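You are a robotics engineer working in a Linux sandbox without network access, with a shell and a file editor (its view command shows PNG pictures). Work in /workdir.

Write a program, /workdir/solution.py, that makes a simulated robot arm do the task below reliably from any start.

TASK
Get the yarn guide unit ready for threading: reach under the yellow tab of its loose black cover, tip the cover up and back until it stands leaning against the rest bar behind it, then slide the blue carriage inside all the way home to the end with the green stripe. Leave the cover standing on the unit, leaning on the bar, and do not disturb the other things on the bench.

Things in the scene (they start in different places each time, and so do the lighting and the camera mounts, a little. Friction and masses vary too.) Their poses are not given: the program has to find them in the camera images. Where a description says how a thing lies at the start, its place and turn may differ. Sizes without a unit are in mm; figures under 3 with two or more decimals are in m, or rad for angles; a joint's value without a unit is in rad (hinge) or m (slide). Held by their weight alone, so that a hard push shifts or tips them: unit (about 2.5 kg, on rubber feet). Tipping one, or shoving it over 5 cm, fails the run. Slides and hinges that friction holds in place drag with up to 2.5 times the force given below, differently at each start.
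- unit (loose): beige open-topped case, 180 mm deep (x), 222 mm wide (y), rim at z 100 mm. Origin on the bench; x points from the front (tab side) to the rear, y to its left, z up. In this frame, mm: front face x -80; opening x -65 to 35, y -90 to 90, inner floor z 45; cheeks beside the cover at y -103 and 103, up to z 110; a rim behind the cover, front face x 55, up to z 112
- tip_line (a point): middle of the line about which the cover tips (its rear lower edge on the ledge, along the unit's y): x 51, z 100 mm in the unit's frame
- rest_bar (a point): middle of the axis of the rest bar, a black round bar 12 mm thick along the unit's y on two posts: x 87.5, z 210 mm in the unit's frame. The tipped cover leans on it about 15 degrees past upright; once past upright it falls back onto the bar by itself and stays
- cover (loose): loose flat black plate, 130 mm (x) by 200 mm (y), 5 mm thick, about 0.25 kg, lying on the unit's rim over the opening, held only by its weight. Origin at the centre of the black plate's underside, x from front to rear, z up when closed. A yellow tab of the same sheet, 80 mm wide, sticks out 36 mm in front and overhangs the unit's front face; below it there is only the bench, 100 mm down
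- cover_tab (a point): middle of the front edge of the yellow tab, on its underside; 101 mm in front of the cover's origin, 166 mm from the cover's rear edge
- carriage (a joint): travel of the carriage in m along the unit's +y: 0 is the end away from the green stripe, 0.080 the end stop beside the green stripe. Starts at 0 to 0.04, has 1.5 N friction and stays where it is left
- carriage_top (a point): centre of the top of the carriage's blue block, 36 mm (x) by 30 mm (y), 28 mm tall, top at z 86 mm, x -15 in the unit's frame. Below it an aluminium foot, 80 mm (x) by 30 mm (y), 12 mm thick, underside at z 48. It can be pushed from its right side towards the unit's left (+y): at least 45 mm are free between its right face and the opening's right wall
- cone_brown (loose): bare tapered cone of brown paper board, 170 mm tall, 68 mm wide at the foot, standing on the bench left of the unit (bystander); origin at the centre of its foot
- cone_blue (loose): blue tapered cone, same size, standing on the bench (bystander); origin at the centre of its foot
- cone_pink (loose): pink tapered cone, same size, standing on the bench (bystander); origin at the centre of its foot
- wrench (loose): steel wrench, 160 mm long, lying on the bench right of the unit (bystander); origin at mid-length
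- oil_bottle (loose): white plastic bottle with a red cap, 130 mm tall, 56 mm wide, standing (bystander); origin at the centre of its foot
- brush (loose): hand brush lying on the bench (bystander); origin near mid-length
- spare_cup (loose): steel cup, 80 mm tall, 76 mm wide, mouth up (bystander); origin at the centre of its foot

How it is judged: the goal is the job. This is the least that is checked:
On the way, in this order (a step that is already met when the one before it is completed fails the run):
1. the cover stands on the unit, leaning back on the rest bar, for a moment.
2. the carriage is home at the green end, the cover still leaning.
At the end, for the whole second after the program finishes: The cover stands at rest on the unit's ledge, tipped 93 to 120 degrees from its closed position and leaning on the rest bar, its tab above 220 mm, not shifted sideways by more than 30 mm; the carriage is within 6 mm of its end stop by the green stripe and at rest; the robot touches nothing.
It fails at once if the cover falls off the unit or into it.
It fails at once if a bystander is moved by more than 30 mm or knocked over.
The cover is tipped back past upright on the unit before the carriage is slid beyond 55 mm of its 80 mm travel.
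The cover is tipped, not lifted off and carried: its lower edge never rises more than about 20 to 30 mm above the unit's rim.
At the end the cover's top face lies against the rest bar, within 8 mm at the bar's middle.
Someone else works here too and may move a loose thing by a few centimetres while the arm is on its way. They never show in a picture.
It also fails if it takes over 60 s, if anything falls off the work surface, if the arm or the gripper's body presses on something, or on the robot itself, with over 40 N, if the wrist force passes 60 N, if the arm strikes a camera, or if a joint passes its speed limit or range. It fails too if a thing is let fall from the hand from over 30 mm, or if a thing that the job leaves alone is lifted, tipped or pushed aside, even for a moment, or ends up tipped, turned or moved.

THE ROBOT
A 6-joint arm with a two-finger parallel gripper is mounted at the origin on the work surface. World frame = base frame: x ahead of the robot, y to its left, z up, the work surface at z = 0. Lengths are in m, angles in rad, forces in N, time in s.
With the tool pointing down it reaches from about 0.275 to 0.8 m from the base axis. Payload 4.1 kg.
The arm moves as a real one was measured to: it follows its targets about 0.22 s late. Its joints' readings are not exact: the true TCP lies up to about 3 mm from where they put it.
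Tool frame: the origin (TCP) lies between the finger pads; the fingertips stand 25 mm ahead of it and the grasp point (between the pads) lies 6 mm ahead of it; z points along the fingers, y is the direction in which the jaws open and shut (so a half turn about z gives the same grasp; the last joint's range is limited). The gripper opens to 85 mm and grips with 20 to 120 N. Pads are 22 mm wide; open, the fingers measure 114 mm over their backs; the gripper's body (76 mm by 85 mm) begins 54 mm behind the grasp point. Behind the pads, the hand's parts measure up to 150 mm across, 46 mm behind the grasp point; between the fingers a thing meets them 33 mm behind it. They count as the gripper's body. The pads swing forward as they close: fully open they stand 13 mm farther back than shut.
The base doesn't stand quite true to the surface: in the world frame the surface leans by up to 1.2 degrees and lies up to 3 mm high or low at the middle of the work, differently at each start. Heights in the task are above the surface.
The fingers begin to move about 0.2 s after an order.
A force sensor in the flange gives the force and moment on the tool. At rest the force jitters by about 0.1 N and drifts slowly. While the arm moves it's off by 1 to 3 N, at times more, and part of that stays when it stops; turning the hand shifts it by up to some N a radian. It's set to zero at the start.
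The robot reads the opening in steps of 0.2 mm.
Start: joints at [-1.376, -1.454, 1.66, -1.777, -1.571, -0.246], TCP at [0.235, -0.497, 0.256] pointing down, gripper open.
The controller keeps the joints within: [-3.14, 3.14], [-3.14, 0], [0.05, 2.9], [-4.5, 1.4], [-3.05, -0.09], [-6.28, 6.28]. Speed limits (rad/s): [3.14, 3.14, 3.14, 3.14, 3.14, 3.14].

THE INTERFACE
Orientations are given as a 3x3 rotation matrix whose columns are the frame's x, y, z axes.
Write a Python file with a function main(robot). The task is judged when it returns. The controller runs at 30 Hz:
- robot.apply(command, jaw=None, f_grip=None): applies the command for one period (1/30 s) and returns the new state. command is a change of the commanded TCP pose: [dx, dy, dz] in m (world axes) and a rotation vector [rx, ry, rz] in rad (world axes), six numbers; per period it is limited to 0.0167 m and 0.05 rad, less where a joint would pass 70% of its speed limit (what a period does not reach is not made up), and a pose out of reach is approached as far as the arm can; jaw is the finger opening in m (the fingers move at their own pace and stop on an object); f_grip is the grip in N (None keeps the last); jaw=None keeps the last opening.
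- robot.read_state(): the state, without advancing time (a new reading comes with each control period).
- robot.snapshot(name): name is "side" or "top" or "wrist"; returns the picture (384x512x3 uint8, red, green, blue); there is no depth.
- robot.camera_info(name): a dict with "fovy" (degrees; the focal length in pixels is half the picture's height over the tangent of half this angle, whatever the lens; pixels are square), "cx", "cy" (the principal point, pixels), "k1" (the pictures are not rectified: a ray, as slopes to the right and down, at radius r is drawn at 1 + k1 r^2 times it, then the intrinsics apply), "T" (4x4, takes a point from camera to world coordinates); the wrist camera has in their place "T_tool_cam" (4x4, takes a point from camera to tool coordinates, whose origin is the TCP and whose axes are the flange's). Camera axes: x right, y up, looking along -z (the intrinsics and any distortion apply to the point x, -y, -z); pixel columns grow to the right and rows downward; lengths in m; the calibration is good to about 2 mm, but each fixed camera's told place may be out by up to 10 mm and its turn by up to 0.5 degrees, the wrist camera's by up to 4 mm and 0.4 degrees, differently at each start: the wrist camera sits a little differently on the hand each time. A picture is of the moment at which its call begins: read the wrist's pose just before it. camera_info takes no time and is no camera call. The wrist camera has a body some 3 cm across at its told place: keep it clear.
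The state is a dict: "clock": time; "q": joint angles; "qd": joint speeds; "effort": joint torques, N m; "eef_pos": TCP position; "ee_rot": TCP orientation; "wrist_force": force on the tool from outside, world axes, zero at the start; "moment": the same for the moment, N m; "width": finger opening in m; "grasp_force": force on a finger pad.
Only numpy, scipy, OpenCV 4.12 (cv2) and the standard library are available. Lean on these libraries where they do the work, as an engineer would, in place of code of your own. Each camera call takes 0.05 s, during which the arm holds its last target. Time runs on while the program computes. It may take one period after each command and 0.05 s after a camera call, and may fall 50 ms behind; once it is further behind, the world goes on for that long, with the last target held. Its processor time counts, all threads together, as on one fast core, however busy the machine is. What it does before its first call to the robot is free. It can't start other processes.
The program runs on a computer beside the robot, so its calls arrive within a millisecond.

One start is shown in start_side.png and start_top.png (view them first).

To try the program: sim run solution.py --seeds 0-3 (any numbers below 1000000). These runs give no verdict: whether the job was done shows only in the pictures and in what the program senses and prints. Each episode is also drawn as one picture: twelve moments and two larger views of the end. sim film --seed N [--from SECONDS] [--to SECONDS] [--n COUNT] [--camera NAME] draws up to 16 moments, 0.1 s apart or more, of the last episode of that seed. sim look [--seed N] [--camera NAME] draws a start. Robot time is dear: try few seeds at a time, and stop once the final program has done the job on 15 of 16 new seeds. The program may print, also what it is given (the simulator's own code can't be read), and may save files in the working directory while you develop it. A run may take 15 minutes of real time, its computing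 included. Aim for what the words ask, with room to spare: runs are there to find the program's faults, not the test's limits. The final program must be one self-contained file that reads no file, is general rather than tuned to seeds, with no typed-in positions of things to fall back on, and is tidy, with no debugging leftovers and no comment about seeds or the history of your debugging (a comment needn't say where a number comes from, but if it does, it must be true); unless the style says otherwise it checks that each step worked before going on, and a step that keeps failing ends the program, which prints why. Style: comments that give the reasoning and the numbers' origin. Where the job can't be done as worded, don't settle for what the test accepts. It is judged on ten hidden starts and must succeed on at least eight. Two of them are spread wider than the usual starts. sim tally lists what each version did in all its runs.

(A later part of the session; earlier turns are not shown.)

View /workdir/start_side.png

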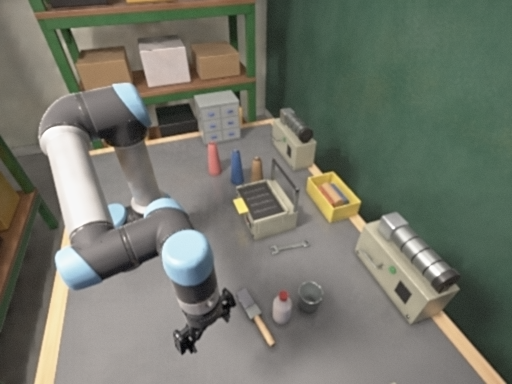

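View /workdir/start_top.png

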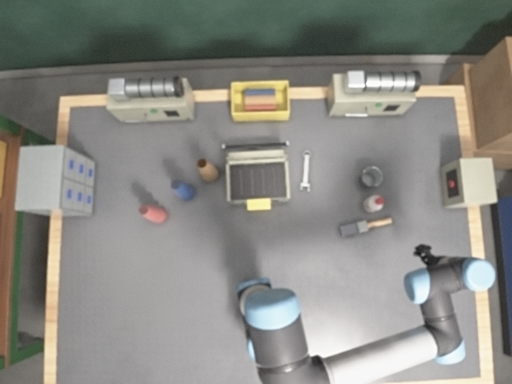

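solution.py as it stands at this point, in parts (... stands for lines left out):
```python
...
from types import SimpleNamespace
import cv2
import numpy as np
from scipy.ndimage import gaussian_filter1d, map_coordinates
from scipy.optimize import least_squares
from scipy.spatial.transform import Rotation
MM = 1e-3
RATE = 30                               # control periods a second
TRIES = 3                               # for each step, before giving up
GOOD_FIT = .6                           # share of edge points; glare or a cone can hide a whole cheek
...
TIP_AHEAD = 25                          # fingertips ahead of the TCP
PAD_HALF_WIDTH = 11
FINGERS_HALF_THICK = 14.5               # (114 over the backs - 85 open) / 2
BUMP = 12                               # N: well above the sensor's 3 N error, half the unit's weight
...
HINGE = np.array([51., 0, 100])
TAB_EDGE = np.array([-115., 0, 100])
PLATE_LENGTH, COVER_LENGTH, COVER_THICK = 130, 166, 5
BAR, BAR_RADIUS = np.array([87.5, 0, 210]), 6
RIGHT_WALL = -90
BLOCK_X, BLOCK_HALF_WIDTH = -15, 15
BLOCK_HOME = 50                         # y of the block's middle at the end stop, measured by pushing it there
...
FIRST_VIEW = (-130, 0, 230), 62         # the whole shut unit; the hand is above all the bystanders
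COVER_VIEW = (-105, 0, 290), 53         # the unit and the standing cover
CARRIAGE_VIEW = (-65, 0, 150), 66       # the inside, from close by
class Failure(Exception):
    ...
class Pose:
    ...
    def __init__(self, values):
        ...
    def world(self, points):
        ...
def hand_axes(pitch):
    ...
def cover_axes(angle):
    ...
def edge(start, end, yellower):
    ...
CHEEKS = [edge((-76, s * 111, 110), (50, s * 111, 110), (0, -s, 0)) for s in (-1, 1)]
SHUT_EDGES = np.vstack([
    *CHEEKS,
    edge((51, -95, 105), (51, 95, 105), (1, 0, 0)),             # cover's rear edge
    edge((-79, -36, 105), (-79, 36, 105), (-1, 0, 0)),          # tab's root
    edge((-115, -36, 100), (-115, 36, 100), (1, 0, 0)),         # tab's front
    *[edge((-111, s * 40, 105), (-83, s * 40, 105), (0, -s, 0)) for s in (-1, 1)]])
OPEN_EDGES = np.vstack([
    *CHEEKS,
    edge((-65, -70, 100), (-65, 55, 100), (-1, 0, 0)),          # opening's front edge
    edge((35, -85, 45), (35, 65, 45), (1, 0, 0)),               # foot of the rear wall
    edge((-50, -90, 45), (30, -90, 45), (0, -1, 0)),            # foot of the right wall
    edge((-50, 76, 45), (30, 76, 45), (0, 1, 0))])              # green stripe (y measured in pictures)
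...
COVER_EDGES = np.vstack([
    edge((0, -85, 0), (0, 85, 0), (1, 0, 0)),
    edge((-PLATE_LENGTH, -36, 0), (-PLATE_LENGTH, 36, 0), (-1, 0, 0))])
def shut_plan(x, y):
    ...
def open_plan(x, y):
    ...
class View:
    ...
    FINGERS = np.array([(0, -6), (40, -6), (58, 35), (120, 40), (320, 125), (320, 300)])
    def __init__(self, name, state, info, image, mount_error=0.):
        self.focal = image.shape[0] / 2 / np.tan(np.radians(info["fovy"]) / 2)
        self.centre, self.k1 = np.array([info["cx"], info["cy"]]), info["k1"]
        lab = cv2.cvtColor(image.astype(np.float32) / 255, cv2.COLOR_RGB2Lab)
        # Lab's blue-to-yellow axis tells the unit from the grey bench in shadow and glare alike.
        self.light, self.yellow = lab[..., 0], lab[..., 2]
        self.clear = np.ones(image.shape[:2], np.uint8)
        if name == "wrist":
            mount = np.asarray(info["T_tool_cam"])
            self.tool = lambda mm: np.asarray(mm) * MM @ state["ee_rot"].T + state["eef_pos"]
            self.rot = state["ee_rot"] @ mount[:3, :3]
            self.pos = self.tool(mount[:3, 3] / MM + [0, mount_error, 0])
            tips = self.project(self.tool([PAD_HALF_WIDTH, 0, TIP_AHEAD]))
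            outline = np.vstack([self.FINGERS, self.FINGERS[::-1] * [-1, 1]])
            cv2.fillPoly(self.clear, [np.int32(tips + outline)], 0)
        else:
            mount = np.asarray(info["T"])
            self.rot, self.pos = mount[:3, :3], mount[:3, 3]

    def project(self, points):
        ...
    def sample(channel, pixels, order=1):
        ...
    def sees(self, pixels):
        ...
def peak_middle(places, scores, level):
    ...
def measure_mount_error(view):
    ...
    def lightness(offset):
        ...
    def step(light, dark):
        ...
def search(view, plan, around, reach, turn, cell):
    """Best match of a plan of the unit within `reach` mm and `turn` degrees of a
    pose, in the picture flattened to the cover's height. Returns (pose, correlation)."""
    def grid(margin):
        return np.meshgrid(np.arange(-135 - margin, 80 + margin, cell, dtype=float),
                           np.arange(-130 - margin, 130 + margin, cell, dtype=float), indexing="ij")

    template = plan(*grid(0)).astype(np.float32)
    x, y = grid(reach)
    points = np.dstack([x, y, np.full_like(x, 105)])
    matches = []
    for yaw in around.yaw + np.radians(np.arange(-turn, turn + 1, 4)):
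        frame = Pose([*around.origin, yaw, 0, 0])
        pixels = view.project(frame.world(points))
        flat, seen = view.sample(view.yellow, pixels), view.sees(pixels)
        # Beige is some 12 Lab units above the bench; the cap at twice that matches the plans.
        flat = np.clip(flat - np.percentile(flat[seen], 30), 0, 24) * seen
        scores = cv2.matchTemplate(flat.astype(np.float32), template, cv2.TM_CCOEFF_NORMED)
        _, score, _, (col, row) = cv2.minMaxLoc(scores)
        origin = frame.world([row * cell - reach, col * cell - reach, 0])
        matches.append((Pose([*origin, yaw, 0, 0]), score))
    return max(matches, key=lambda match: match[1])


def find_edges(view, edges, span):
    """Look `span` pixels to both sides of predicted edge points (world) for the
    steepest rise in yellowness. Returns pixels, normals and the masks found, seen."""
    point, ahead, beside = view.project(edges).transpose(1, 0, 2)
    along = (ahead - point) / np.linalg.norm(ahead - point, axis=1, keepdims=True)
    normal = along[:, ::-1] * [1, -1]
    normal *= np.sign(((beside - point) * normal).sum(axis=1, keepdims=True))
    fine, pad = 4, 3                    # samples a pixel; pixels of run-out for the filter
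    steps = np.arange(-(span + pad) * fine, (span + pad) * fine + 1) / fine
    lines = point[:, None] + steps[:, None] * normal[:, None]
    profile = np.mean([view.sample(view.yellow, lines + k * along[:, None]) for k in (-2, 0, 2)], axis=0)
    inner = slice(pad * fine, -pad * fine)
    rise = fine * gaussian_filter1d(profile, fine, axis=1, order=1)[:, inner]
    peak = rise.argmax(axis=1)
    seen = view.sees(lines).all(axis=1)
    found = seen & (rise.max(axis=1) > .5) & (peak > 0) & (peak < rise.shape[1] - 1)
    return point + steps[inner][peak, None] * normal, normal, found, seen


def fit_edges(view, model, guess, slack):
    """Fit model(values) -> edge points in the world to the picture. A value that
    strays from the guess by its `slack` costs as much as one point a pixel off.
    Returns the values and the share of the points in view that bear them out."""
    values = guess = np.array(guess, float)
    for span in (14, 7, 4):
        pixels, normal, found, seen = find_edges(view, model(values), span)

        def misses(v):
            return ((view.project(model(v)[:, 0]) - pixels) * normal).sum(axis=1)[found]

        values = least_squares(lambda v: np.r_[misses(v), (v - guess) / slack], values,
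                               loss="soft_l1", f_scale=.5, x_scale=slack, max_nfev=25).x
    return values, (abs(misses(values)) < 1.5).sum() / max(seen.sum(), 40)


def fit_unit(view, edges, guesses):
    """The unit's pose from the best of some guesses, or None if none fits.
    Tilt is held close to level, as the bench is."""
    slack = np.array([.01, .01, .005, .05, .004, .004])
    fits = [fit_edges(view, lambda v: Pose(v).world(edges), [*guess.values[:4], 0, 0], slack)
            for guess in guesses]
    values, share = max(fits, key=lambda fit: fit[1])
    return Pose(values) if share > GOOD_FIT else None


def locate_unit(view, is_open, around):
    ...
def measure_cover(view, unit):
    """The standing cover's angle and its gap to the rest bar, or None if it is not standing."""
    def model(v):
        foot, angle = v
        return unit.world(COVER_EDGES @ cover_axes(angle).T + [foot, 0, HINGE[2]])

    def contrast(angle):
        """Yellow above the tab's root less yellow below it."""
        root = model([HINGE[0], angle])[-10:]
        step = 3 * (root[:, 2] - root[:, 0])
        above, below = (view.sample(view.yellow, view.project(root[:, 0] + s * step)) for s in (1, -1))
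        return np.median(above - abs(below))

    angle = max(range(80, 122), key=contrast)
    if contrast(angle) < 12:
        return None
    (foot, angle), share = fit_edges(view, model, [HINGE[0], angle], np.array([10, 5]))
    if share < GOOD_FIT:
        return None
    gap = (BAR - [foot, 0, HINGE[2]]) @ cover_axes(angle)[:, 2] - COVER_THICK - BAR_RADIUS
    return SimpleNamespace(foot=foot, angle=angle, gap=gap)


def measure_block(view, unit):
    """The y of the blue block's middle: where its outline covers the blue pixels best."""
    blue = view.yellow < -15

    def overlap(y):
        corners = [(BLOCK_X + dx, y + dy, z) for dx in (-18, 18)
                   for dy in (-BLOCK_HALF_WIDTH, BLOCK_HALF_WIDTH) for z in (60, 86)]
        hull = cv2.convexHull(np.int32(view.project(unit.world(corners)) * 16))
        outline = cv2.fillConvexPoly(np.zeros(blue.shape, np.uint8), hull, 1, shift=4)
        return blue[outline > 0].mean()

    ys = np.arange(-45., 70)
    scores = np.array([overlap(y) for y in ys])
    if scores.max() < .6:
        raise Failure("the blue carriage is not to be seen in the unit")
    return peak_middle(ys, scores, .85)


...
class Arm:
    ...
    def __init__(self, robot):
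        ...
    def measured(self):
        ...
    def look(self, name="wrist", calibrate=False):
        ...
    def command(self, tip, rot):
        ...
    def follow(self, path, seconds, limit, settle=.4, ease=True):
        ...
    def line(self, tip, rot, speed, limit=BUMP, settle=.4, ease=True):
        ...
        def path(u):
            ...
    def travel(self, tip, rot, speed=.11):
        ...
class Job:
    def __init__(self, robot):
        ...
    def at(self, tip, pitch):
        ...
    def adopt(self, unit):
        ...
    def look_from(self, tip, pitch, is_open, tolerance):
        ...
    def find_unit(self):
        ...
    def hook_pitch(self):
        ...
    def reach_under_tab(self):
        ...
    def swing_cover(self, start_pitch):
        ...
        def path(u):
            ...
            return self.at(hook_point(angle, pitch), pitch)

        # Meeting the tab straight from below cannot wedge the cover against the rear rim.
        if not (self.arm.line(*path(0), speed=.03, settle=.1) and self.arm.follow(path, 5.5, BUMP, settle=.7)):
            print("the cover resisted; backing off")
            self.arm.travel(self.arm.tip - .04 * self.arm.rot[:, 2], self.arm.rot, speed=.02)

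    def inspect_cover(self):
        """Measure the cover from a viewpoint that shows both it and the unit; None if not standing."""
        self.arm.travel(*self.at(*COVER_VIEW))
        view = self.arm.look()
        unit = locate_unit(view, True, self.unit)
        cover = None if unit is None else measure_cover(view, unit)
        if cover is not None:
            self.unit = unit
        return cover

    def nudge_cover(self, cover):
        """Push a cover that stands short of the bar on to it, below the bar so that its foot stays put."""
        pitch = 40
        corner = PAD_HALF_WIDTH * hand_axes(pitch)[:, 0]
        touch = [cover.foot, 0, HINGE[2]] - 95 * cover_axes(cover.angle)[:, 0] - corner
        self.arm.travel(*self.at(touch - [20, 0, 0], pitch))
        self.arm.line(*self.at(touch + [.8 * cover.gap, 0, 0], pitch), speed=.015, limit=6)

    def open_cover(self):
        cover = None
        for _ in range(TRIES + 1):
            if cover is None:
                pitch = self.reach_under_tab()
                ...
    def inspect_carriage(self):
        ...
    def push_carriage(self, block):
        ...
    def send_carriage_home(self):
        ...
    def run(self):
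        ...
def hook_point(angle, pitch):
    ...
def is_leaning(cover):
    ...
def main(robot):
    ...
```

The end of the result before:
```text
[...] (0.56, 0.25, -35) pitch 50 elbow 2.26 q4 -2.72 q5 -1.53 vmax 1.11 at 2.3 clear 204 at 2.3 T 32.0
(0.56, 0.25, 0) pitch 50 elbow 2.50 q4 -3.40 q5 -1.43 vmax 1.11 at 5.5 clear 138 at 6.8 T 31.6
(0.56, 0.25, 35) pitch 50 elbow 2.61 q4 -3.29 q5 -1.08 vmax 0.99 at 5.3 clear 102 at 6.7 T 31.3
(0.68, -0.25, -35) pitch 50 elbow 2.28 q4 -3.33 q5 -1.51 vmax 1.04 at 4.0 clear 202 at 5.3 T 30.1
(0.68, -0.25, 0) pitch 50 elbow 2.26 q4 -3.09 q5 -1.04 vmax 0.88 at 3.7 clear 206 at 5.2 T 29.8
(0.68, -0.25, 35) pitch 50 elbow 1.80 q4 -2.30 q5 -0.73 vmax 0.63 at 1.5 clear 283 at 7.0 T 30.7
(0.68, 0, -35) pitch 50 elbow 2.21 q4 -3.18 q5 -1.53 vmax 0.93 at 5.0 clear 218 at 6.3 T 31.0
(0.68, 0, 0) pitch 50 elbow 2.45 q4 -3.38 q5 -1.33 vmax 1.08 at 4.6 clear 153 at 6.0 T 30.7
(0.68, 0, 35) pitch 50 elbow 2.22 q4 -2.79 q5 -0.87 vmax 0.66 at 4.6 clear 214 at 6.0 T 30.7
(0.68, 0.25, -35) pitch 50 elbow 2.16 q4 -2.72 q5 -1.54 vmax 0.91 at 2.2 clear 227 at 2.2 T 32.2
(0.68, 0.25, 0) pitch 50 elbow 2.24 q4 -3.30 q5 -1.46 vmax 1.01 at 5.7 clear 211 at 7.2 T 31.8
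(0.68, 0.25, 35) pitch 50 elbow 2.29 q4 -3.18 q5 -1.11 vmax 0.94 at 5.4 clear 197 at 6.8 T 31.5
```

```bash
cd /workdir; cat solution.py shim.py > dev.py; sim run dev.py --seeds 4-8
```

```text
seed 4: ran (31.57 s, 1.57 s of it while the program computed)
  peaks (forces smoothed over 0.04 s; joint_speed as a share of its limit): {'wrist_N': 9.29, 'joint_speed': 0.32}
  printed:
    top [612.6 -72.    0.  -16.    0.    0. ] 0.72
      4.8 fit_unit [613.8 -78.6  -0.5 -14.9   1.7  -0. ] [0.96, 0.97]
      6.3 fit_unit [614.6 -79.1  -0.1 -14.8   1.4  -0.1] [0.85, 0.85]
      8.3 fit_unit [615.3 -79.4   0.1 -15.    1.1   0.3] [0.98]
     17.2 fit_unit [615.5 -78.8   0.8 -14.8   1.   -0.3] [0.97, 0.97]
     17.2 measure_cover {'foot': 49.1, 'angle': 102.8, 'gap': 2.1} [1.0]
     19.1 fit_unit [615.5 -79.2  -0.4 -14.8   1.   -0.1] [0.85, 0.85]
     19.1 measure_block 4.6 []
     25.5 force stop at [-12.1  22.   67.9]
     28.3 fit_unit [615.5 -79.2  -0.4 -14.7   1.1  -0. ] [0.78, 0.8]
     28.3 measure_block 49.5 []
     30.2 fit_unit [615.9 -78.9   0.7 -15.    0.9  -0.2] [0.98, 0.96]
     30.2 measure_cover {'foot': 48.9, 'angle': 102.9, 'gap': 2.1} [0.92]
    done: cover at 103 degrees and 2.1 mm from the bar, carriage 0.5 mm from home
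    max elbow 2.57
seed 5: ran (33.09 s, 1.16 s of it while the program computed)
  peaks (forces smoothed over 0.04 s; joint_speed as a share of its limit): {'wrist_N': 12.31, 'joint_speed': 0.33}
  printed:
    top [597.2 134.7   0.   -8.    0.    0. ] 0.74
      5.2 fit_unit [598.4 136.2   2.1  -8.2   1.1   1.2] [0.94, 0.95]
      6.8 fit_unit [599.4 136.1   2.3  -8.1   0.5   1.3] [0.9, 0.9]
      8.7 fit_unit [599.7 136.2   2.5  -8.    0.3   1.7] [0.95]
     17.7 fit_unit [598.8 137.8   3.   -7.9   1.3   1.4] [0.96, 0.96]
     17.7 measure_cover {'foot': 48.9, 'angle': 102.4, 'gap': 3.0} [1.0]
     19.6 fit_unit [599.7 135.9   1.3  -8.5   0.7   0.7] [0.87, 0.87]
     19.6 measure_block -27.8 []
     27.0 force stop at [-12.1  22.2  67.9]
     29.9 fit_unit [599.9 136.3   1.3  -8.3   0.5   1.1] [0.82, 0.81]
     29.9 measure_block 50.2 []
     31.7 fit_unit [598.6 136.9   2.9  -8.    1.3   0.9] [0.9, 0.9]
     31.7 measure_cover {'foot': 49.1, 'angle': 102.5, 'gap': 2.7} [1.0]
    done: cover at 102 degrees and 2.7 mm from the bar, carriage -0.2 mm from home
    max elbow 2.53
seed 6: ran (31.47 s, 1.04 s of it while the program computed)
  peaks (forces smoothed over 0.04 s; joint_speed as a share of its limit): {'wrist_N': 11.05, 'joint_speed': 0.26}
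  printed:
    top [564.2  31.1   0.   -4.    0.    0. ] 0.72
      4.6 fit_unit [559.7  30.4   4.3  -4.9   1.5   0.4] [0.91, 0.91]
      6.1 fit_unit [560.6  29.9   4.1  -4.9   0.9   0.3] [0.85, 0.85]
      8.1 fit_unit [560.7  30.5   4.9  -4.7   0.8   0.8] [1.0]
     17.0 fit_unit [559.9  30.6   4.4  -4.5   1.3   0.1] [0.88, 0.9]
     17.0 measure_cover {'foot': 49.2, 'angle': 102.8, 'gap': 1.9} [0.92]
     18.9 fit_unit [561.1  30.    4.3  -4.9   1.2   0.3] [0.85, 0.85]
     18.9 measure_block -3.1 []
     25.4 force stop at [-12.2  21.6  67.8]
     28.3 fit_unit [561.4  30.    4.5  -4.9   1.1   0.4] [0.78, 0.78]
     28.3 measure_block 49.5 []
     30.2 fit_unit [559.5  30.9   4.2  -4.7   1.6   0.3] [0.88, 0.87]
     30.2 measure_cover {'foot': 49.1, 'angle': 103.3, 'gap': 1.0} [1.0]
    done: cover at 103 degrees and 1.0 mm from the bar, carriage 0.5 mm from home
    max elbow 2.67
seed 7: ran (32.28 s, 1.52 s of it while the program computed)
  peaks (forces smoothed over 0.04 s; joint_speed as a share of its limit): {'wrist_N': 12.45, 'joint_speed': 0.34}
  printed:
    top [597.8 110.4   0.   -8.    0.    0. ] 0.66
      5.6 fit_unit [594.6 108.7   5.2 -10.1   0.5   1.2] [0.92, 0.9]
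      7.0 fit_unit [595.  108.7   5.1 -10.    0.1   1.1] [0.89, 0.89]
      9.1 fit_unit [594.8 108.4   4.6 -10.1   0.4   0.9] [1.0]
     18.0 fit_unit [593.2 108.9   5.4  -9.9   1.1   0.7] [0.91, 0.91]
     18.0 measure_cover {'foot': 49.9, 'angle': 102.1, 'gap': 2.7} [0.63]
     19.9 fit_unit [595.4 108.2   5.  -10.    0.5   0.7] [0.88, 0.88]
     19.9 measure_block 1.4 []
     26.3 force stop at [-11.9  21.8  68.1]
     29.1 fit_unit [595.4 109.    5.   -9.8   0.4   1.5] [0.83, 0.83]
     29.1 measure_block 49.5 []
     31.0 fit_unit [593.4 108.    5.5  -9.8   1.    0.1] [0.85, 0.85]
     31.0 measure_cover {'foot': 49.5, 'angle': 102.5, 'gap': 2.4} [0.7]
    done: cover at 102 degrees and 2.4 mm from the bar, carriage 0.5 mm from home
    max elbow 2.56
seed 8: ran (32.65 s, 1.15 s of it while the program computed)
  peaks (forces smoothed over 0.04 s; joint_speed as a share of its limit): {'wrist_N': 10.44, 'joint_speed': 0.26}
  printed:
    top [562.1  86.5   0.    8.    0.    0. ] 0.71
      4.7 fit_unit [557.7  92.3  -0.1   9.2   1.3   0.2] [0.92, 0.92]
      6.2 fit_unit [558.8  92.4  -0.5   9.    0.6   0.4] [0.86, 0.86]
      8.2 fit_unit [558.8  93.4   0.6   9.1   0.3   0.9] [1.0]
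     17.1 fit_unit [557.9  92.8   0.3   9.3   1.1  -0.1] [0.87, 0.87]
     17.1 measure_cover {'foot': 48.5, 'angle': 103.0, 'gap': 2.2} [1.0]
     19.1 fit_unit [559.4  92.4  -0.    8.9   0.5   0. ] [0.87, 0.87]
     19.1 measure_block -25.8 []
     26.5 force stop at [-12.2  22.2  67.9]
     29.4 fit_unit [559.   92.8   0.1   9.    0.7   0.1] [0.82, 0.82]
     29.4 measure_block 49.5 []
     31.3 fit_unit [558.3  93.1  -0.1   9.2   1.2  -0.1] [0.89, 0.89]
     31.3 measure_cover {'foot': 48.2, 'angle': 103.0, 'gap': 2.5} [0.97]
    done: cover at 103 degrees and 2.5 mm from the bar, carriage 0.5 mm from home
    max elbow 2.69
seed 4 drawn, picture: /workdir/pics/film_13_4.png
seed 5 drawn, picture: /workdir/pics/film_13_5.png
seed 6 drawn, picture: /workdir/pics/film_13_6.png
seed 7 drawn, picture: /workdir/pics/film_13_7.png
seed 8 drawn, picture: /workdir/pics/film_13_8.png
5 run
```

```bash
cd /workdir; cat > t7.py <<'E'
from solution import *
import pickle,glob,sys
rows=[]
for f in sorted(glob.glob('data/r_*'))[-5:]:
    P,S,U=pickle.load(open(f,'rb'));W=[p for p in P if p[0]=='wrist']
    v=View(*W[-1]);rows.append(np.hstack([W[2][3],W[-1][3],cv2.cvtColor(np.uint8(np.clip((v.yellow+10)*6,0,255)),cv2.COLOR_GRAY2BGR)])[:300])
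cv2.imwrite('m.png',np.vstack(rows)[...,::-1])
E
python3 t7.py
```

View /workdir/m.png

```bash
cd /workdir; sim film --seed 5 --from 8 --to 28 --n 16 --camera wrist
```

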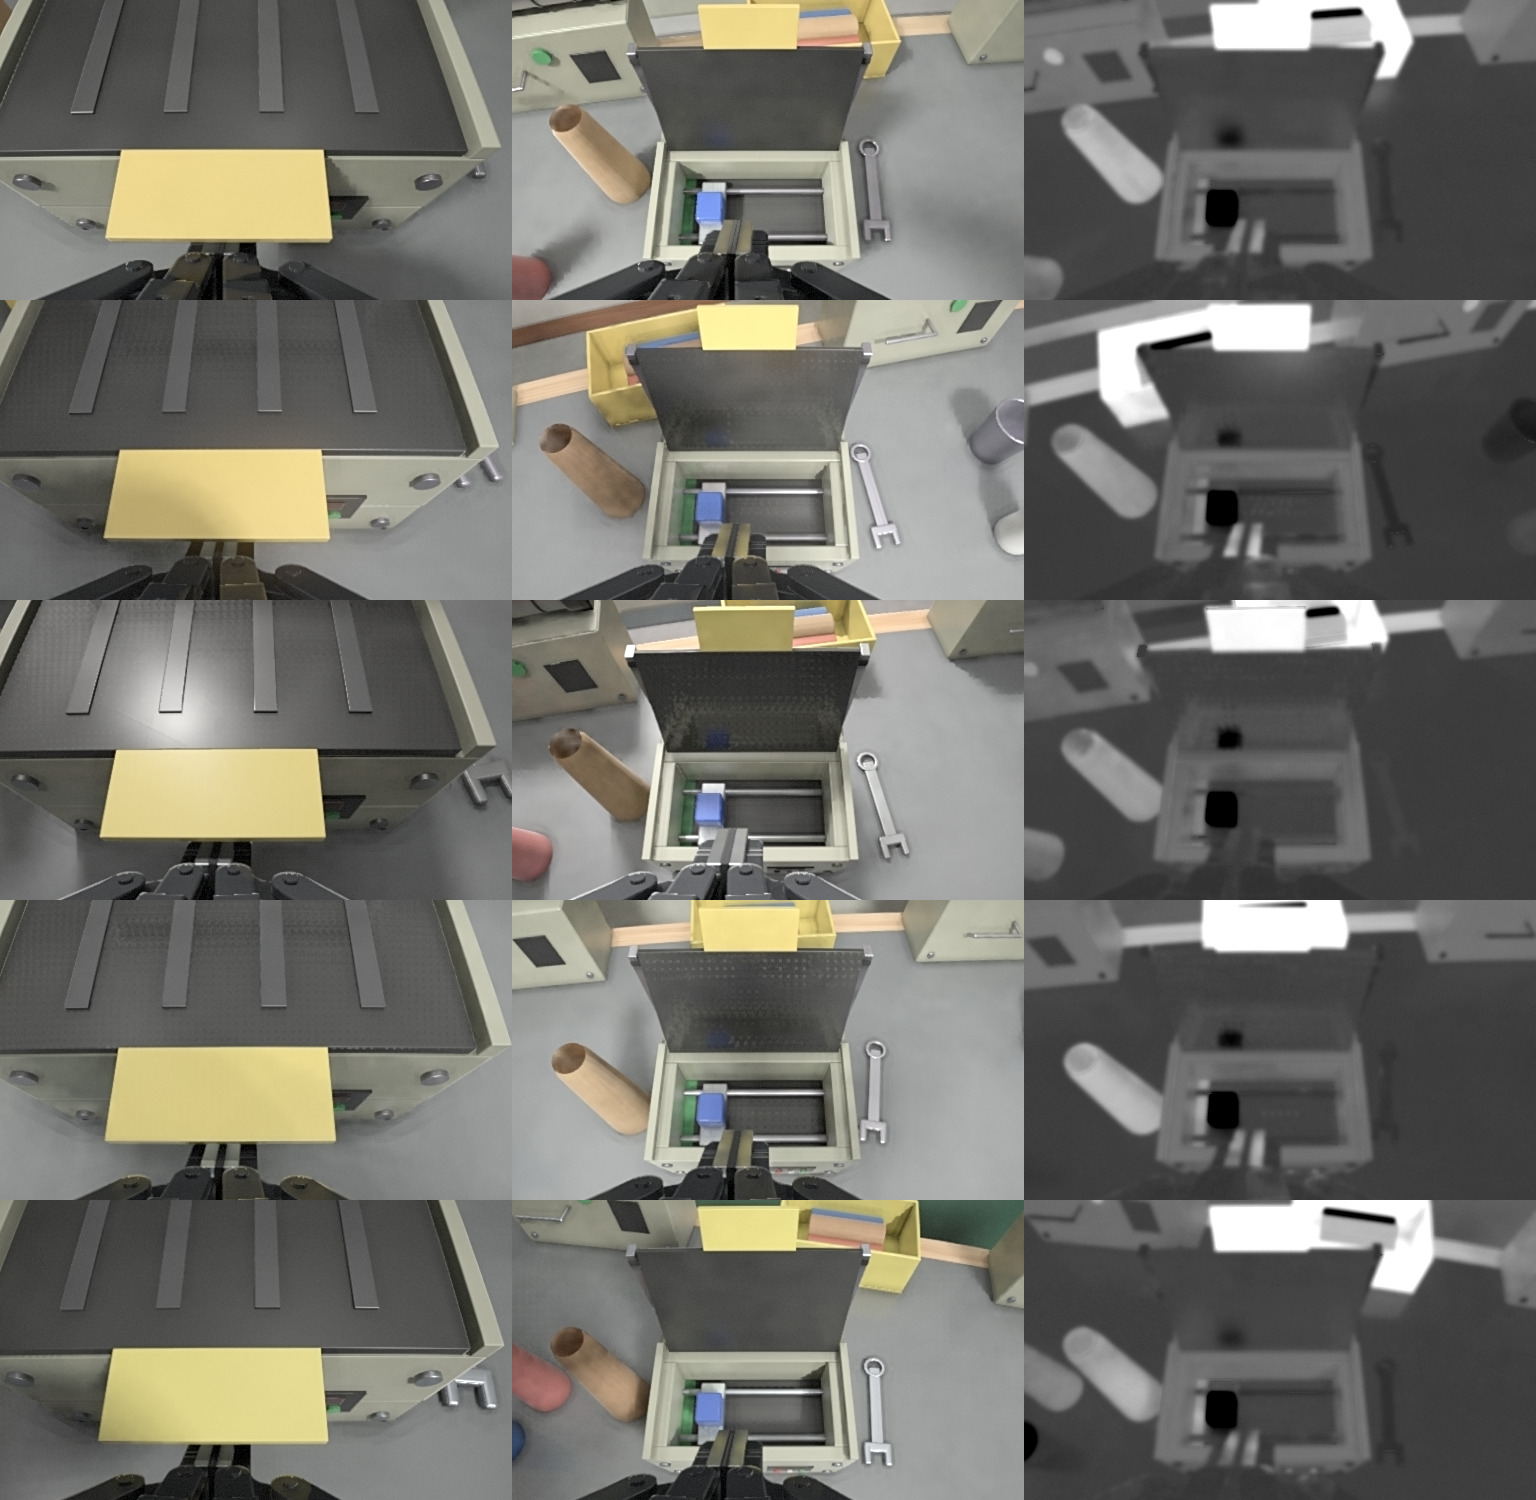

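```text
picture: /workdir/pics/part_0_5.png
```

View /workdir/pics/part_0_5.png

```bash
cd /workdir; python3 - <<'E'
s=open('solution.py').read()
def rep(a,b):
    global s
    assert s.count(a)==1,a
    s=s.replace(a,b)
rep("def find_edges(view, edges, span):","def find_edges(view, channel, edges, span):")
rep("steepest rise in yellowness.","steepest rise in `channel`.")
rep("view.sample(view.yellow, lines +","view.sample(channel, lines +")
rep("def fit_edges(view, model,","def fit_edges(view, channel, model,")
rep("find_edges(view, model(values), span)","find_edges(view, channel, model(values), span)")
rep("fit_edges(view, lambda v: Pose(v).world(edges), [*guess.values[:4], 0, 0], slack)\n","fit_edges(view, view.yellow, lambda v: Pose(v).world(edges),\n                      [*guess.values[:4], 0, 0], slack)\n")
rep('''    (foot, angle), share = fit_edges(view, model, [HINGE[0], angle], np.array([10, 5]))
''','''    # The glossy plate mirrors the case's colour, so its darkness has to count as well.
    (foot, angle), share = fit_edges(view, view.yellow + view.light, model,
                                     [HINGE[0], angle], np.array([10, 5]))
''')
open('solution.py','w').write(s)
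E
for s in $(seq 100 139); do sim look --seed $s --camera top; done | awk '{print $2}' > looks.txt
cat > t8.py <<'E'
from solution import *
import solution as S,pickle,glob
from multiprocessing import Pool
cv2.setNumThreads(1)
np.set_printoptions(precision=1,suppress=True,linewidth=200)
sh=[];fe=S.fit_edges
def fe2(*a):
    r=fe(*a);sh.append(r[1]);return r
S.fit_edges=fe2
def pert(im,k,rng):
    g=[(1,1,1),(.55,.55,.55),(1.35,1.35,1.35),(1.1,1,.82),(.88,.97,1.12)][k]
    return np.uint8(np.clip(im*np.array(g)+rng.normal(0,3*(k>0),im.shape),0,255))
def job(f):
    P,St,U=pickle.load(open(f,'rb'));W=[p for p in P if p[0]=='wrist'];rng=np.random.default_rng(0);out=[]
    if len(W)!=7: return ''
    for k in range(5):
        t=P[0];T,sc=search(View(*t[:3],pert(t[3],k,rng)),shut_plan,Pose([.55,0,0,0,0,0]),400,60,4)
        line=f'{k} top {sc:.2f} {np.linalg.norm(T.origin[:2]-U[0][:2])*1e3:2.0f} |'
        for i in (0,1,3,4,5,6):
            v=View(*W[i][:3],pert(W[i][3],k,rng));u=Pose(U[i]);sh.clear()
            Q=locate_unit(v,i>2,Pose(U[i]+np.r_[rng.uniform(-.045,.045,2),0,rng.uniform(-.2,.2),0,0]))
            line+=f' {max(sh):.2f} '+('NONE' if Q is None else f'{np.linalg.norm((Q.origin-u.origin))*1e3:.1f}')
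            if Q and i in(3,6):
                c=measure_cover(v,Q);line+=' NOCOVER' if c is None else f' g{c.gap:.1f}/{sh[-1]:.2f}'
            if Q and i in(4,5):
                try: line+=f' b{measure_block(v,Q):.1f}'
                except Failure: line+=' NOBLOCK'
            line+=' |'
        out.append(line)
    return '\n'.join(out)+'\n'
info=pickle.load(open(sorted(glob.glob('data/r_*'))[-1],'rb'))[0][0][2]
def top(f):
    T,sc=search(View('top',None,info,cv2.imread(f)[...,::-1]),shut_plan,Pose([.55,0,0,0,0,0]),400,60,4)
    return [*T.origin[:2]*1e3,np.degrees(T.yaw),sc*100]
with Pool(4) as p:
    print('\n'.join(p.map(job,sorted(glob.glob('data/r_*')))))
    r=np.array(p.map(top,open('looks.txt').read().split()));print(np.c_[np.arange(100,140),r])
E
OMP_NUM_THREADS=1 python3 t8.py
```

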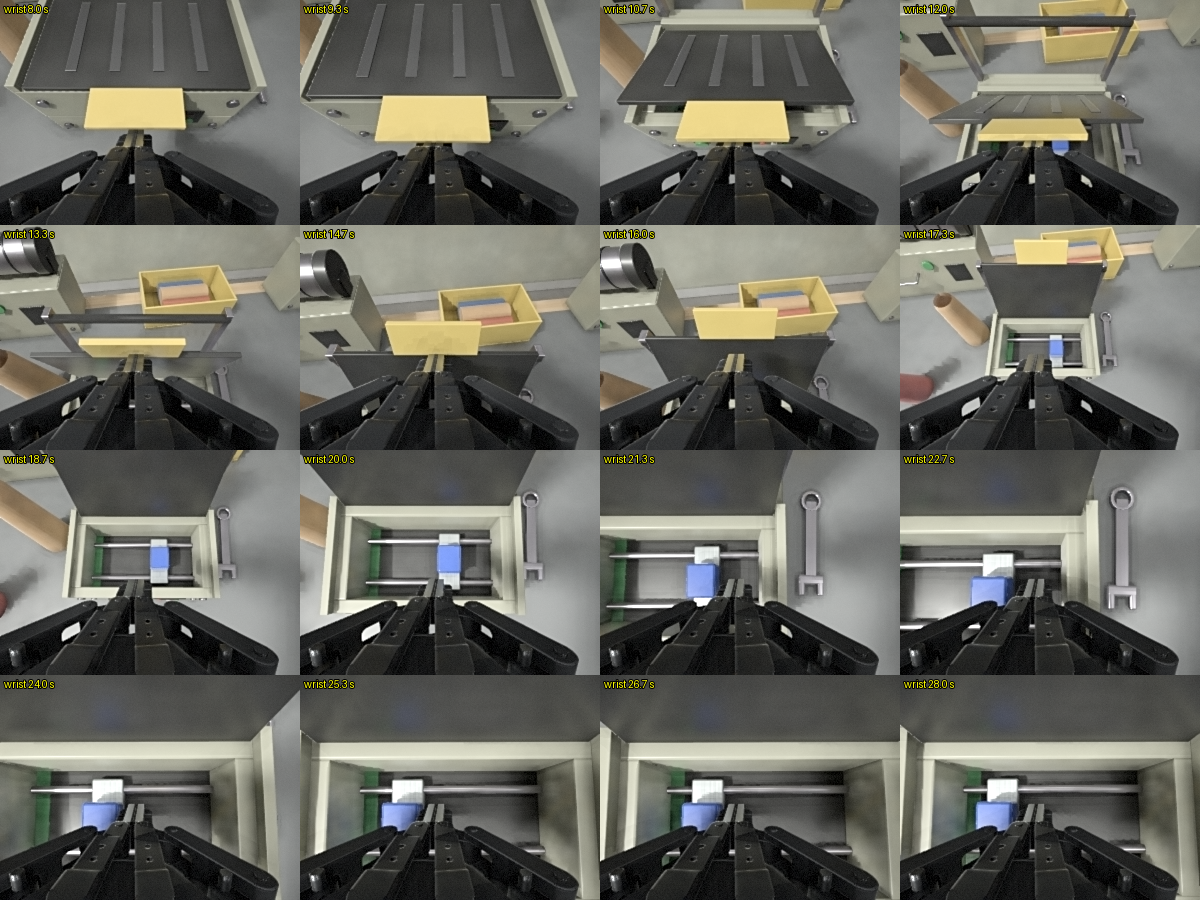

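```text


0 top 0.74  2 | 0.94 0.5 | 0.90 0.4 | 0.96 0.5 g1.9/1.00 | 0.87 0.5 b-27.8 | 0.81 0.6 b50.2 | 0.89 0.5 g1.7/1.00 |
1 top 0.73  2 | 0.64 1.8 | 0.64 0.8 | 0.65 1.6 g-0.4/1.00 | 0.56 NONE | 0.51 NONE | 0.61 0.9 g-0.5/1.00 |
2 top 0.62 532 | 0.69 40.8 | 0.82 8.4 | 0.78 27.9 g-20.7/1.00 | 0.71 7.7 b-24.1 | 0.73 7.5 b55.9 | 0.75 25.7 NOCOVER |
3 top 0.80  2 | 1.00 1.4 | 0.98 0.8 | 0.97 18.1 g-19.6/1.00 | 0.92 1.2 b-28.3 | 0.90 0.9 b50.3 | 0.96 17.9 g-19.4/1.00 |
4 top 0.60 522 | 0.66 11.0 | 0.74 8.9 | 0.62 21.7 NOCOVER | 0.53 NONE | 0.64 14.9 b47.8 | 0.72 23.6 g-8.0/0.97 |

0 top 0.72  7 | 0.96 1.2 | 0.85 1.2 | 0.97 1.3 g0.6/1.00 | 0.84 1.2 b4.5 | 0.79 1.2 b49.5 | 0.98 1.1 g0.6/1.00 |
1 top 0.71  7 | 0.70 1.9 | 0.55 NONE | 0.66 1.3 g-1.8/1.00 | 0.59 NONE | 0.49 NONE | 0.60 NONE |
2 top 0.61 15 | 0.83 14.5 | 0.74 8.2 | 0.80 11.4 g-6.6/0.85 | 0.54 NONE | 0.63 8.0 b46.4 | 0.70 8.4 NOCOVER |
3 top 0.81  4 | 1.00 2.0 | 0.92 1.6 | 0.74 19.9 NOCOVER | 0.95 1.2 NOBLOCK | 0.88 1.1 NOBLOCK | 0.96 0.9 g-0.4/1.00 |
4 top 0.59 366 | 0.71 25.7 | 0.70 9.9 | 0.78 27.8 NOCOVER | 0.52 NONE | 0.60 17.7 b48.9 | 0.78 27.5 NOCOVER |

0 top 0.66  4 | 0.90 2.3 | 0.90 2.3 | 0.90 2.3 g2.1/1.00 | 0.88 2.3 b1.5 | 0.83 2.3 b49.7 | 0.85 2.3 g2.4/1.00 |
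1 top 0.67  4 | 0.61 2.2 | 0.66 2.2 | 0.66 1.9 g0.1/1.00 | 0.58 NONE | 0.49 NONE | 0.54 NONE |
2 top 0.47 170 | 0.86 11.7 | 0.73 10.9 | 0.73 12.6 g-7.6/1.00 | 0.63 7.5 b7.6 | 0.68 6.9 b56.3 | 0.73 12.0 g-7.2/1.00 |
3 top 0.81  7 | 0.72 22.9 | 0.68 1.5 | 0.93 18.8 g-19.5/1.00 | 0.93 2.6 NOBLOCK | 0.89 2.0 NOBLOCK | 0.94 19.4 g-19.4/1.00 |
4 top 0.53 511 | 0.84 12.0 | 0.79 10.5 | 0.78 27.5 NOCOVER | 0.34 NONE | 0.62 14.7 b44.5 | 0.82 27.3 NOCOVER |

0 top 0.72  5 | 0.91 0.2 | 0.85 0.2 | 0.89 0.2 g1.1/1.00 | 0.86 0.2 b-3.1 | 0.78 0.2 b49.5 | 0.88 0.2 g0.8/1.00 |
1 top 0.71  5 | 0.69 0.8 | 0.76 1.5 | 0.69 1.7 g-2.3/1.00 | 0.54 NONE | 0.48 NONE | 0.55 NONE |
2 top 0.62 14 | 0.88 12.3 | 0.75 13.7 | 0.72 12.3 g-8.1/0.98 | 0.63 8.6 b1.3 | 0.63 8.8 b55.6 | 0.75 12.4 g-8.3/1.00 |
3 top 0.76  5 | 0.94 0.5 | 0.92 0.6 | 0.91 20.0 g-21.9/1.00 | 0.89 0.2 NOBLOCK | 0.87 0.2 b50.3 | 0.89 19.5 g-22.2/1.00 |
4 top 0.57 12 | 0.63 28.3 | 0.64 14.5 | 0.76 27.0 NOCOVER | 0.59 NONE | 0.64 14.2 b44.1 | 0.79 26.5 NOCOVER |

0 top 0.71  7 | 0.92 2.0 | 0.84 2.1 | 0.86 2.1 g0.8/1.00 | 0.87 2.2 b-25.8 | 0.82 2.2 b49.5 | 0.89 2.2 g1.0/1.00 |
1 top 0.72  7 | 0.66 2.3 | 0.77 2.2 | 0.62 1.2 g-1.0/0.97 | 0.60 NONE | 0.52 NONE | 0.64 2.5 g-0.4/1.00 |
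2 top 0.50 492 | 0.79 13.8 | 0.70 2.2 | 0.65 26.7 g-102.4/1.00 | 0.64 1.9 b-24.9 | 0.61 2.8 b50.1 | 0.74 44.1 NOCOVER |
3 top 0.78  7 | 1.00 2.2 | 0.97 1.8 | 0.89 19.5 g-20.7/1.00 | 0.95 2.4 NOBLOCK | 0.88 2.2 NOBLOCK | 0.92 19.7 g-20.5/1.00 |
4 top 0.57 544 | 0.57 NONE | 0.70 8.6 | 0.79 27.7 NOCOVER | 0.53 NONE | 0.62 15.7 b41.5 | 0.79 26.9 NOCOVER |

[[ 100.    88.8 -117.6   48.   100. ]
 [ 101.   578.  -170.5    4.    70. ]
 [ 102.   122.8  -74.4  -20.   100. ]
 [ 103.   556.2 -152.2   16.    73.7]
 [ 104.   619.7   58.8  -12.    70.4]
 [ 105.   558.    20.     0.    69.4]
 [ 106.   627.  -126.9    4.    71.6]
 [ 107.   638.2  -24.     8.    73.6]
 [ 108.   611.1 -100.5   -4.    63.5]
 [ 109.   551.1   16.    -4.    72.1]
 [ 110.   570.   -84.     0.    70.8]
 [ 111.   615.3 -148.4    8.    72.1]
 [ 112.   588.5   76.3  -16.    68.7]
 [ 113.   573.3  -46.5    4.    76.1]
 [ 114.   610.7 -173.2    8.    65.9]
 [ 115.   639.1  -49.4   16.    63.5]
 [ 116.   561.3  -42.7   20.    71.6]
 [ 117.   583.8 -146.7   -4.    65.8]
 [ 118.   606.4   85.    -8.    74.3]
 [ 119.   609.8   11.8  -12.    70.6]
 [ 120.   558.3  -87.7    8.    74.1]
 [ 121.   109.3  -72.2   40.    71.8]
 [ 122.   146.6 -122.7   60.   100. ]
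 [ 123.   530.7 -223.5   -8.    71.2]
 [ 124.   572.2   71.8    8.    71.7]
 [ 125.   649.2  -70.5   -8.    70.4]
 [ 126.   537.3  140.1   20.    71.9]
 [ 127.   616.6 -130.7   16.    67.8]
 [ 128.   570.    68.     0.    73. ]
 [ 129.   602.8  -39.    16.    70.7]
 [ 130.   560.3  -24.8   -4.    73.4]
 [ 131.   566.5    0.6  -12.    74.9]
 [ 132.   537.8  100.5   16.    69.6]
 [ 133.   550.1 -116.3    4.    71.9]
 [ 134.   535.4  -27.6   12.    72.7]
 [ 135.   610.5 -178.    20.    69.6]
 [ 136.   555.6 -148.8   -4.    76. ]
 [ 137.   630.3    3.2    8.    64.5]
 [ 138.   623.   108.3   16.    69.6]
 [ 139.   557.7   26.9  -16.    71.5]]
```

```bash
cd /workdir; python3 - <<'E'
s=open('solution.py').read()
def rep(a,b):
    global s
    assert s.count(a)==1,a
    s=s.replace(a,b)
rep('''        lab = cv2.cvtColor(image.astype(np.float32) / 255, cv2.COLOR_RGB2Lab)
        # Lab's blue-to-yellow axis tells the unit from the grey bench in shadow and glare alike.
        self.light, self.yellow = lab[..., 0], lab[..., 2]
''','''        # Yellowness as a log ratio of colours: shadows hardly change it and a tinted light
        # only adds a constant. Grey is 0, beige about 10, the tab 40 and the carriage -45.
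        # The 30 grey levels added keep the noise of dark pixels down.
        red, green, blue = image.astype(np.float32).transpose(2, 0, 1) + 30
        self.yellow = 100 * np.log((red + green) / 2 / blue)
        self.light = image.mean(axis=2) / 2.55
''')
rep('''        # Beige is some 12 Lab units above the bench; the cap at twice that matches the plans.
        flat = np.clip(flat - np.percentile(flat[seen], 30), 0, 24) * seen
''','''        # The cap at twice beige's yellowness matches the plans.
        flat = np.clip(flat - np.percentile(flat[seen], 30), 0, 20) * seen + chequer
''')
rep('''    matches = []
''','''    # Correlation ignores contrast, so blank patches can match well by chance.
    # A faint chequer, which is like no plan, drowns them and leaves the unit standing out.
    chequer = 5 * (np.indices(x.shape).sum(axis=0) % 2)
    matches = []
''')
rep("blue = view.yellow < -15","blue = view.yellow < np.median(view.yellow) - 22     # half-way to the block's colour")
a=s.index("    def inspect_cover");b=s.index("    def nudge_cover")
s=s[:a]+'''    def inspect_cover(self):
        """Measure the cover; None if it is not standing."""
        def measure():
            self.arm.travel(*self.at(*COVER_VIEW))
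            view = self.arm.look()
            return measure_cover(view, fit_unit(view, OPEN_EDGES, [self.unit]) or self.unit)

        cover = measure()
        if not is_leaning(cover):
            # The unit may have been moved, which only a close look can measure.
            self.arm.travel(*self.at(*CARRIAGE_VIEW))
            unit = locate_unit(self.arm.look(), True, self.unit)
            if unit is not None:
                self.unit = unit
                cover = measure()
        return cover

'''+s[b:]
open('solution.py','w').write(s)
E
cat > t8.py <<'E'
from solution import *
import solution as S,pickle,glob
from multiprocessing import Pool
cv2.setNumThreads(1)
np.set_printoptions(precision=1,suppress=True,linewidth=200)
sh=[];fe=S.fit_edges
def fe2(*a):
    r=fe(*a);sh.append(r[1]);return r
S.fit_edges=fe2
G=[(1,1,1),(.55,.55,.55),(1.2,1.2,1.2),(1.08,1,.85),(.88,.97,1.08)]
def pert(im,k,rng):
    return np.uint8(np.clip(im*np.array(G[k])+rng.normal(0,1.5*(k>0),im.shape)+.5,0,255))
def job(f):
    P,St,U=pickle.load(open(f,'rb'));W=[p for p in P if p[0]=='wrist'];rng=np.random.default_rng(0);out=[]
    if len(W)!=7: return ''
    for k in range(5):
        t=P[0];T,sc=search(View(*t[:3],pert(t[3],k,rng)),shut_plan,Pose([.55,0,0,0,0,0]),400,60,4)
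        line=f'{k} top {sc:.2f} {np.linalg.norm(T.origin[:2]-U[0][:2])*1e3:2.0f} |'
        for i in range(7):
            v=View(*W[i][:3],pert(W[i][3],k,rng));u=Pose(U[i]);sh.clear()
            if i in(2,3,6): Q=fit_unit(v,OPEN_EDGES if i>2 else SHUT_EDGES,[Pose(U[i-1])])
            else: Q=locate_unit(v,i>2,Pose(U[i]+np.r_[rng.uniform(-.045,.045,2),0,rng.uniform(-.2,.2),0,0]))
            line+=f' {max(sh):.2f} '+('NONE' if Q is None else f'{np.linalg.norm((Q.origin-u.origin))*1e3:.1f}')
            if Q and i in(3,6):
                c=measure_cover(v,Q);line+=' NOCOVER' if c is None else f' g{c.gap:.1f}/{sh[-1]:.2f}'
            if Q and i in(4,5):
                try: line+=f' b{measure_block(v,Q):.1f}'
                except Failure: line+=' NOBLOCK'
            line+=' |'
        if k==0:
            v=View(*W[4]);u=Pose(U[4]);line+=str([round(float(v.sample(v.yellow,v.project(u.world([p])))[0])) for p in[(40,0,100),(0,-150,0),(-15,measure_block(v,u),86)]])
            v=View(*W[1]);line+=str(v.sample(v.yellow,v.project(u.world([(-97,0,105)]))))
        out.append(line)
    return '\n'.join(out)+'\n'
info=pickle.load(open(sorted(glob.glob('data/r_*'))[-1],'rb'))[0][0][2]
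def top(f):
    v=View('top',None,info,cv2.imread(f)[...,::-1]);W=Pose([.55,0,0,0,0,0])
    T,sc=search(v,shut_plan,W,400,60,4)
    bench=np.median(v.yellow[230:280,100:200])
    cv2.fillPoly(v.clear,[np.int32(v.project(T.world([(-125,-120,105),(-125,120,105),(110,120,105),(110,-120,105)])))],0)
    return [*T.origin[:2]*1e3,np.degrees(T.yaw),sc*100,search(v,shut_plan,W,400,60,4)[1]*100,bench]
if __name__=='__main__':
  with Pool(4) as p:
    print('\n'.join(p.map(job,sorted(glob.glob('data/r_*')))))
    r=np.array(p.map(top,open('looks.txt').read().split()));print(np.c_[np.arange(100,140),r])
E
OMP_NUM_THREADS=1 python3 t8.py
```

```text


0 top 0.60  7 | 0.86 12.0 | 0.82 9.8 | 0.95 3.3 | 0.91 11.8 g-5.4/0.78 | 0.68 7.2 b-22.4 | 0.71 7.7 b56.6 | 0.83 11.4 g-5.0/0.77 |[9, 11, -48][38.4]
1 top 0.60  2 | 0.72 4.0 | 0.63 3.1 | 0.87 3.0 | 0.69 5.4 g-0.1/1.00 | 0.58 NONE | 0.64 7.9 b56.6 | 0.70 5.1 g-0.4/1.00 |
2 top 0.60  6 | 0.82 12.1 | 0.78 9.3 | 0.90 3.4 | 0.86 27.1 g-20.3/1.00 | 0.71 6.9 b-22.6 | 0.71 7.3 b56.2 | 0.77 10.1 g-3.2/0.78 |
3 top 0.63  2 | 0.76 3.5 | 0.71 2.0 | 0.95 3.3 | 0.83 1.6 g3.0/1.00 | 0.75 1.3 b-27.7 | 0.66 0.7 b50.2 | 0.79 2.9 g4.8/1.00 |
4 top 0.56  7 | 0.75 12.1 | 0.71 9.2 | 0.92 3.2 | 0.72 13.9 NOCOVER | 0.62 7.7 b-22.8 | 0.63 7.8 b56.6 | 0.83 9.2 NOCOVER |

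0 top 0.56 10 | 0.82 5.1 | 0.41 NONE | 0.98 4.3 | 0.74 4.4 g-3.0/1.00 | 0.72 2.4 b5.3 | 0.67 3.2 b49.7 | 0.81 4.6 g-3.1/1.00 |[9, 12, -41][38.4]
1 top 0.56 10 | 0.71 3.9 | 0.71 9.0 | 0.89 4.5 | 0.60 NONE | 0.56 NONE | 0.51 NONE | 0.62 10.6 g-9.2/1.00 |
2 top 0.55 13 | 0.80 13.1 | 0.73 18.5 | 0.93 4.0 | 0.83 8.4 g-9.2/0.62 | 0.62 5.5 b-0.8 | 0.66 8.8 b46.6 | 0.79 7.4 NOCOVER |
3 top 0.60  7 | 0.89 2.4 | 0.72 2.8 | 1.00 4.0 | 0.83 1.7 g1.0/1.00 | 0.80 1.4 b4.9 | 0.68 1.3 b49.5 | 0.88 2.1 g2.7/1.00 |
4 top 0.52 16 | 0.82 26.0 | 0.69 17.5 | 0.84 3.6 | 0.73 28.6 NOCOVER | 0.62 7.2 b12.1 | 0.66 8.1 b55.6 | 0.67 27.4 NOCOVER |

0 top 0.49  2 | 0.91 13.3 | 0.80 11.3 | 1.00 4.4 | 0.97 13.7 g-5.8/0.87 | 0.82 7.9 b9.2 | 0.77 7.9 b56.5 | 0.92 14.2 g-4.7/0.92 |[7, 8, -39][30.6]
1 top 0.50  4 | 0.81 14.0 | 0.71 3.4 | 0.94 3.5 | 0.73 13.2 g-6.2/0.75 | 0.53 NONE | 0.68 8.0 b56.4 | 0.71 13.9 g-6.2/0.88 |
2 top 0.46 239 | 0.88 12.9 | 0.84 11.5 | 0.98 4.5 | 0.80 27.9 g-20.3/1.00 | 0.75 7.5 b9.7 | 0.75 7.3 b56.1 | 0.78 26.8 g-19.1/1.00 |
3 top 0.54  3 | 0.69 2.5 | 0.63 3.1 | 0.94 4.3 | 0.86 14.0 g-8.7/0.98 | 0.77 2.4 b1.4 | 0.69 2.7 b49.6 | 0.89 14.2 g-8.3/0.98 |
4 top 0.48 239 | 0.90 13.0 | 0.80 11.0 | 0.92 4.5 | 0.96 13.5 g-4.9/0.78 | 0.76 7.9 b10.5 | 0.62 7.9 b56.8 | 0.68 23.1 g-13.6/0.80 |

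0 top 0.58  3 | 0.63 25.1 | 0.78 1.2 | 1.00 2.7 | 0.91 10.5 g-12.1/0.63 | 0.59 NONE | 0.69 3.0 b49.3 | 0.68 4.4 g-3.1/1.00 |[9, 16, -41][38.5]
1 top 0.57  5 | 0.53 NONE | 0.70 1.1 | 0.96 1.9 | 0.55 NONE | 0.52 NONE | 0.44 NONE | 0.40 NONE |
2 top 0.57 11 | 0.79 13.0 | 0.71 14.5 | 0.98 2.6 | 0.84 10.6 NOCOVER | 0.67 6.6 b4.1 | 0.62 7.6 b55.8 | 0.79 9.6 g-12.4/0.60 |
3 top 0.61  5 | 0.83 3.3 | 0.77 0.7 | 1.00 2.1 | 0.80 1.1 g2.5/1.00 | 0.70 0.7 b-3.2 | 0.68 0.5 b49.1 | 0.78 0.9 g1.7/1.00 |
4 top 0.54  7 | 0.62 26.3 | 0.73 16.5 | 0.93 3.4 | 0.78 26.7 NOCOVER | 0.60 NONE | 0.59 NONE | 0.83 26.3 NOCOVER |

0 top 0.57  2 | 0.80 13.4 | 0.36 NONE | 0.98 3.9 | 0.78 8.1 g-9.8/0.62 | 0.58 NONE | 0.60 NONE | 0.84 7.4 g-9.4/0.68 |[8, 9, -39][37.1]
1 top 0.57  1 | 0.66 3.7 | 0.60 2.7 | 0.84 3.4 | 0.53 NONE | 0.49 NONE | 0.45 NONE | 0.55 NONE |
2 top 0.54 12 | 0.76 13.4 | 0.64 19.3 | 0.93 3.7 | 0.71 7.7 NOCOVER | 0.58 NONE | 0.64 8.0 b46.1 | 0.80 7.1 g-8.9/0.62 |
3 top 0.61  5 | 0.85 3.3 | 0.71 2.3 | 0.98 3.7 | 0.80 2.9 g3.3/1.00 | 0.81 2.6 b-25.2 | 0.72 2.6 b49.8 | 0.78 3.4 g3.0/1.00 |
4 top 0.53  3 | 0.73 13.1 | 0.70 11.7 | 0.88 4.5 | 0.68 12.5 g-19.4/0.92 | 0.52 NONE | 0.44 NONE | 0.77 13.1 NOCOVER |

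[[ 100.   545.7   72.   -16.    59.2   49.8    1.4]
 [ 101.   573.7 -166.8    4.    55.6   46.5    1.4]
 [ 102.   605.7  108.4   -4.    54.1   46.8    1.5]
 [ 103.   552.3 -153.3   16.    58.1   44.8    3. ]
 [ 104.   615.8   59.6  -12.    55.5   55.1    0.7]
 [ 105.   554.    16.     0.    53.1   48.1    1.1]
 [ 106.   626.  -132.     0.    58.3   53.5    0.2]
 [ 107.   636.6  -22.5   12.    56.7   53.2   -0.5]
 [ 108.   447.3 -454.5   20.    50.    48.4    0. ]
 [ 109.   551.1   16.    -4.    59.4   44.6    0.6]
 [ 110.   567.6  -79.     4.    55.8   45.6    1.3]
 [ 111.   610.2 -141.     8.    56.1   55.     2.2]
 [ 112.   726.   -16.     0.    51.4   43.5    2. ]
 [ 113.   573.3  -46.5    4.    59.3   49.1    0. ]
 [ 114.   618.6 -172.1    8.    53.5   48.5    1.1]
 [ 115.   682.    56.1  -44.    48.1   38.8    0.8]
 [ 116.   561.3  -42.7   20.    57.4   43.5    1.2]
 [ 117.   698.7   23.5   -8.    52.    47.3    1.3]
 [ 118.   601.9   81.6   -8.    59.5   46.3    1.3]
 [ 119.   609.8   11.8  -12.    55.8   53.3   -0.3]
 [ 120.   554.3  -88.3    8.    59.5   50.2    0.9]
 [ 121.   565.7    5.1    4.    50.4   49.5    2. ]
 [ 122.   594.4 -115.3   -8.    52.8   50.6    0.9]
 [ 123.   523.8 -219.4  -12.    54.4   49.7    1.3]
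 [ 124.   566.3   77.1   12.    57.3   52.6    1.7]
 [ 125.   645.2  -69.9   -8.    56.1   50.8    0.6]
 [ 126.   532.2  142.5   20.    53.4   48.4    1.1]
 [ 127.   612.8 -131.8   16.    50.    47.7    0.9]
 [ 128.   566.7   67.    -4.    56.8   51.9    1.8]
 [ 129.   597.8  -36.2   16.    56.4   48.3   -0.3]
 [ 130.   558.   -28.     0.    59.6   49.3    1. ]
 [ 131.   563.4    5.3  -12.    59.1   46.8    1.7]
 [ 132.   538.9   96.7   16.    54.8   41.6    1.8]
 [ 133.   550.4 -120.3    4.    57.3   46.9    1.2]
 [ 134.   535.4  -27.6   12.    58.2   45.1    0.9]
 [ 135.   605.4 -175.6   20.    56.7   50.4    0.2]
 [ 136.   555.6 -148.8   -4.    60.5   52.8    0.6]
 [ 137.   526.  -402.7    4.    48.4   47.4    1.1]
 [ 138.   620.2  103.4   16.    50.4   41.1    1.1]
 [ 139.   552.8   24.2  -16.    52.8   53.5    1.6]]
```

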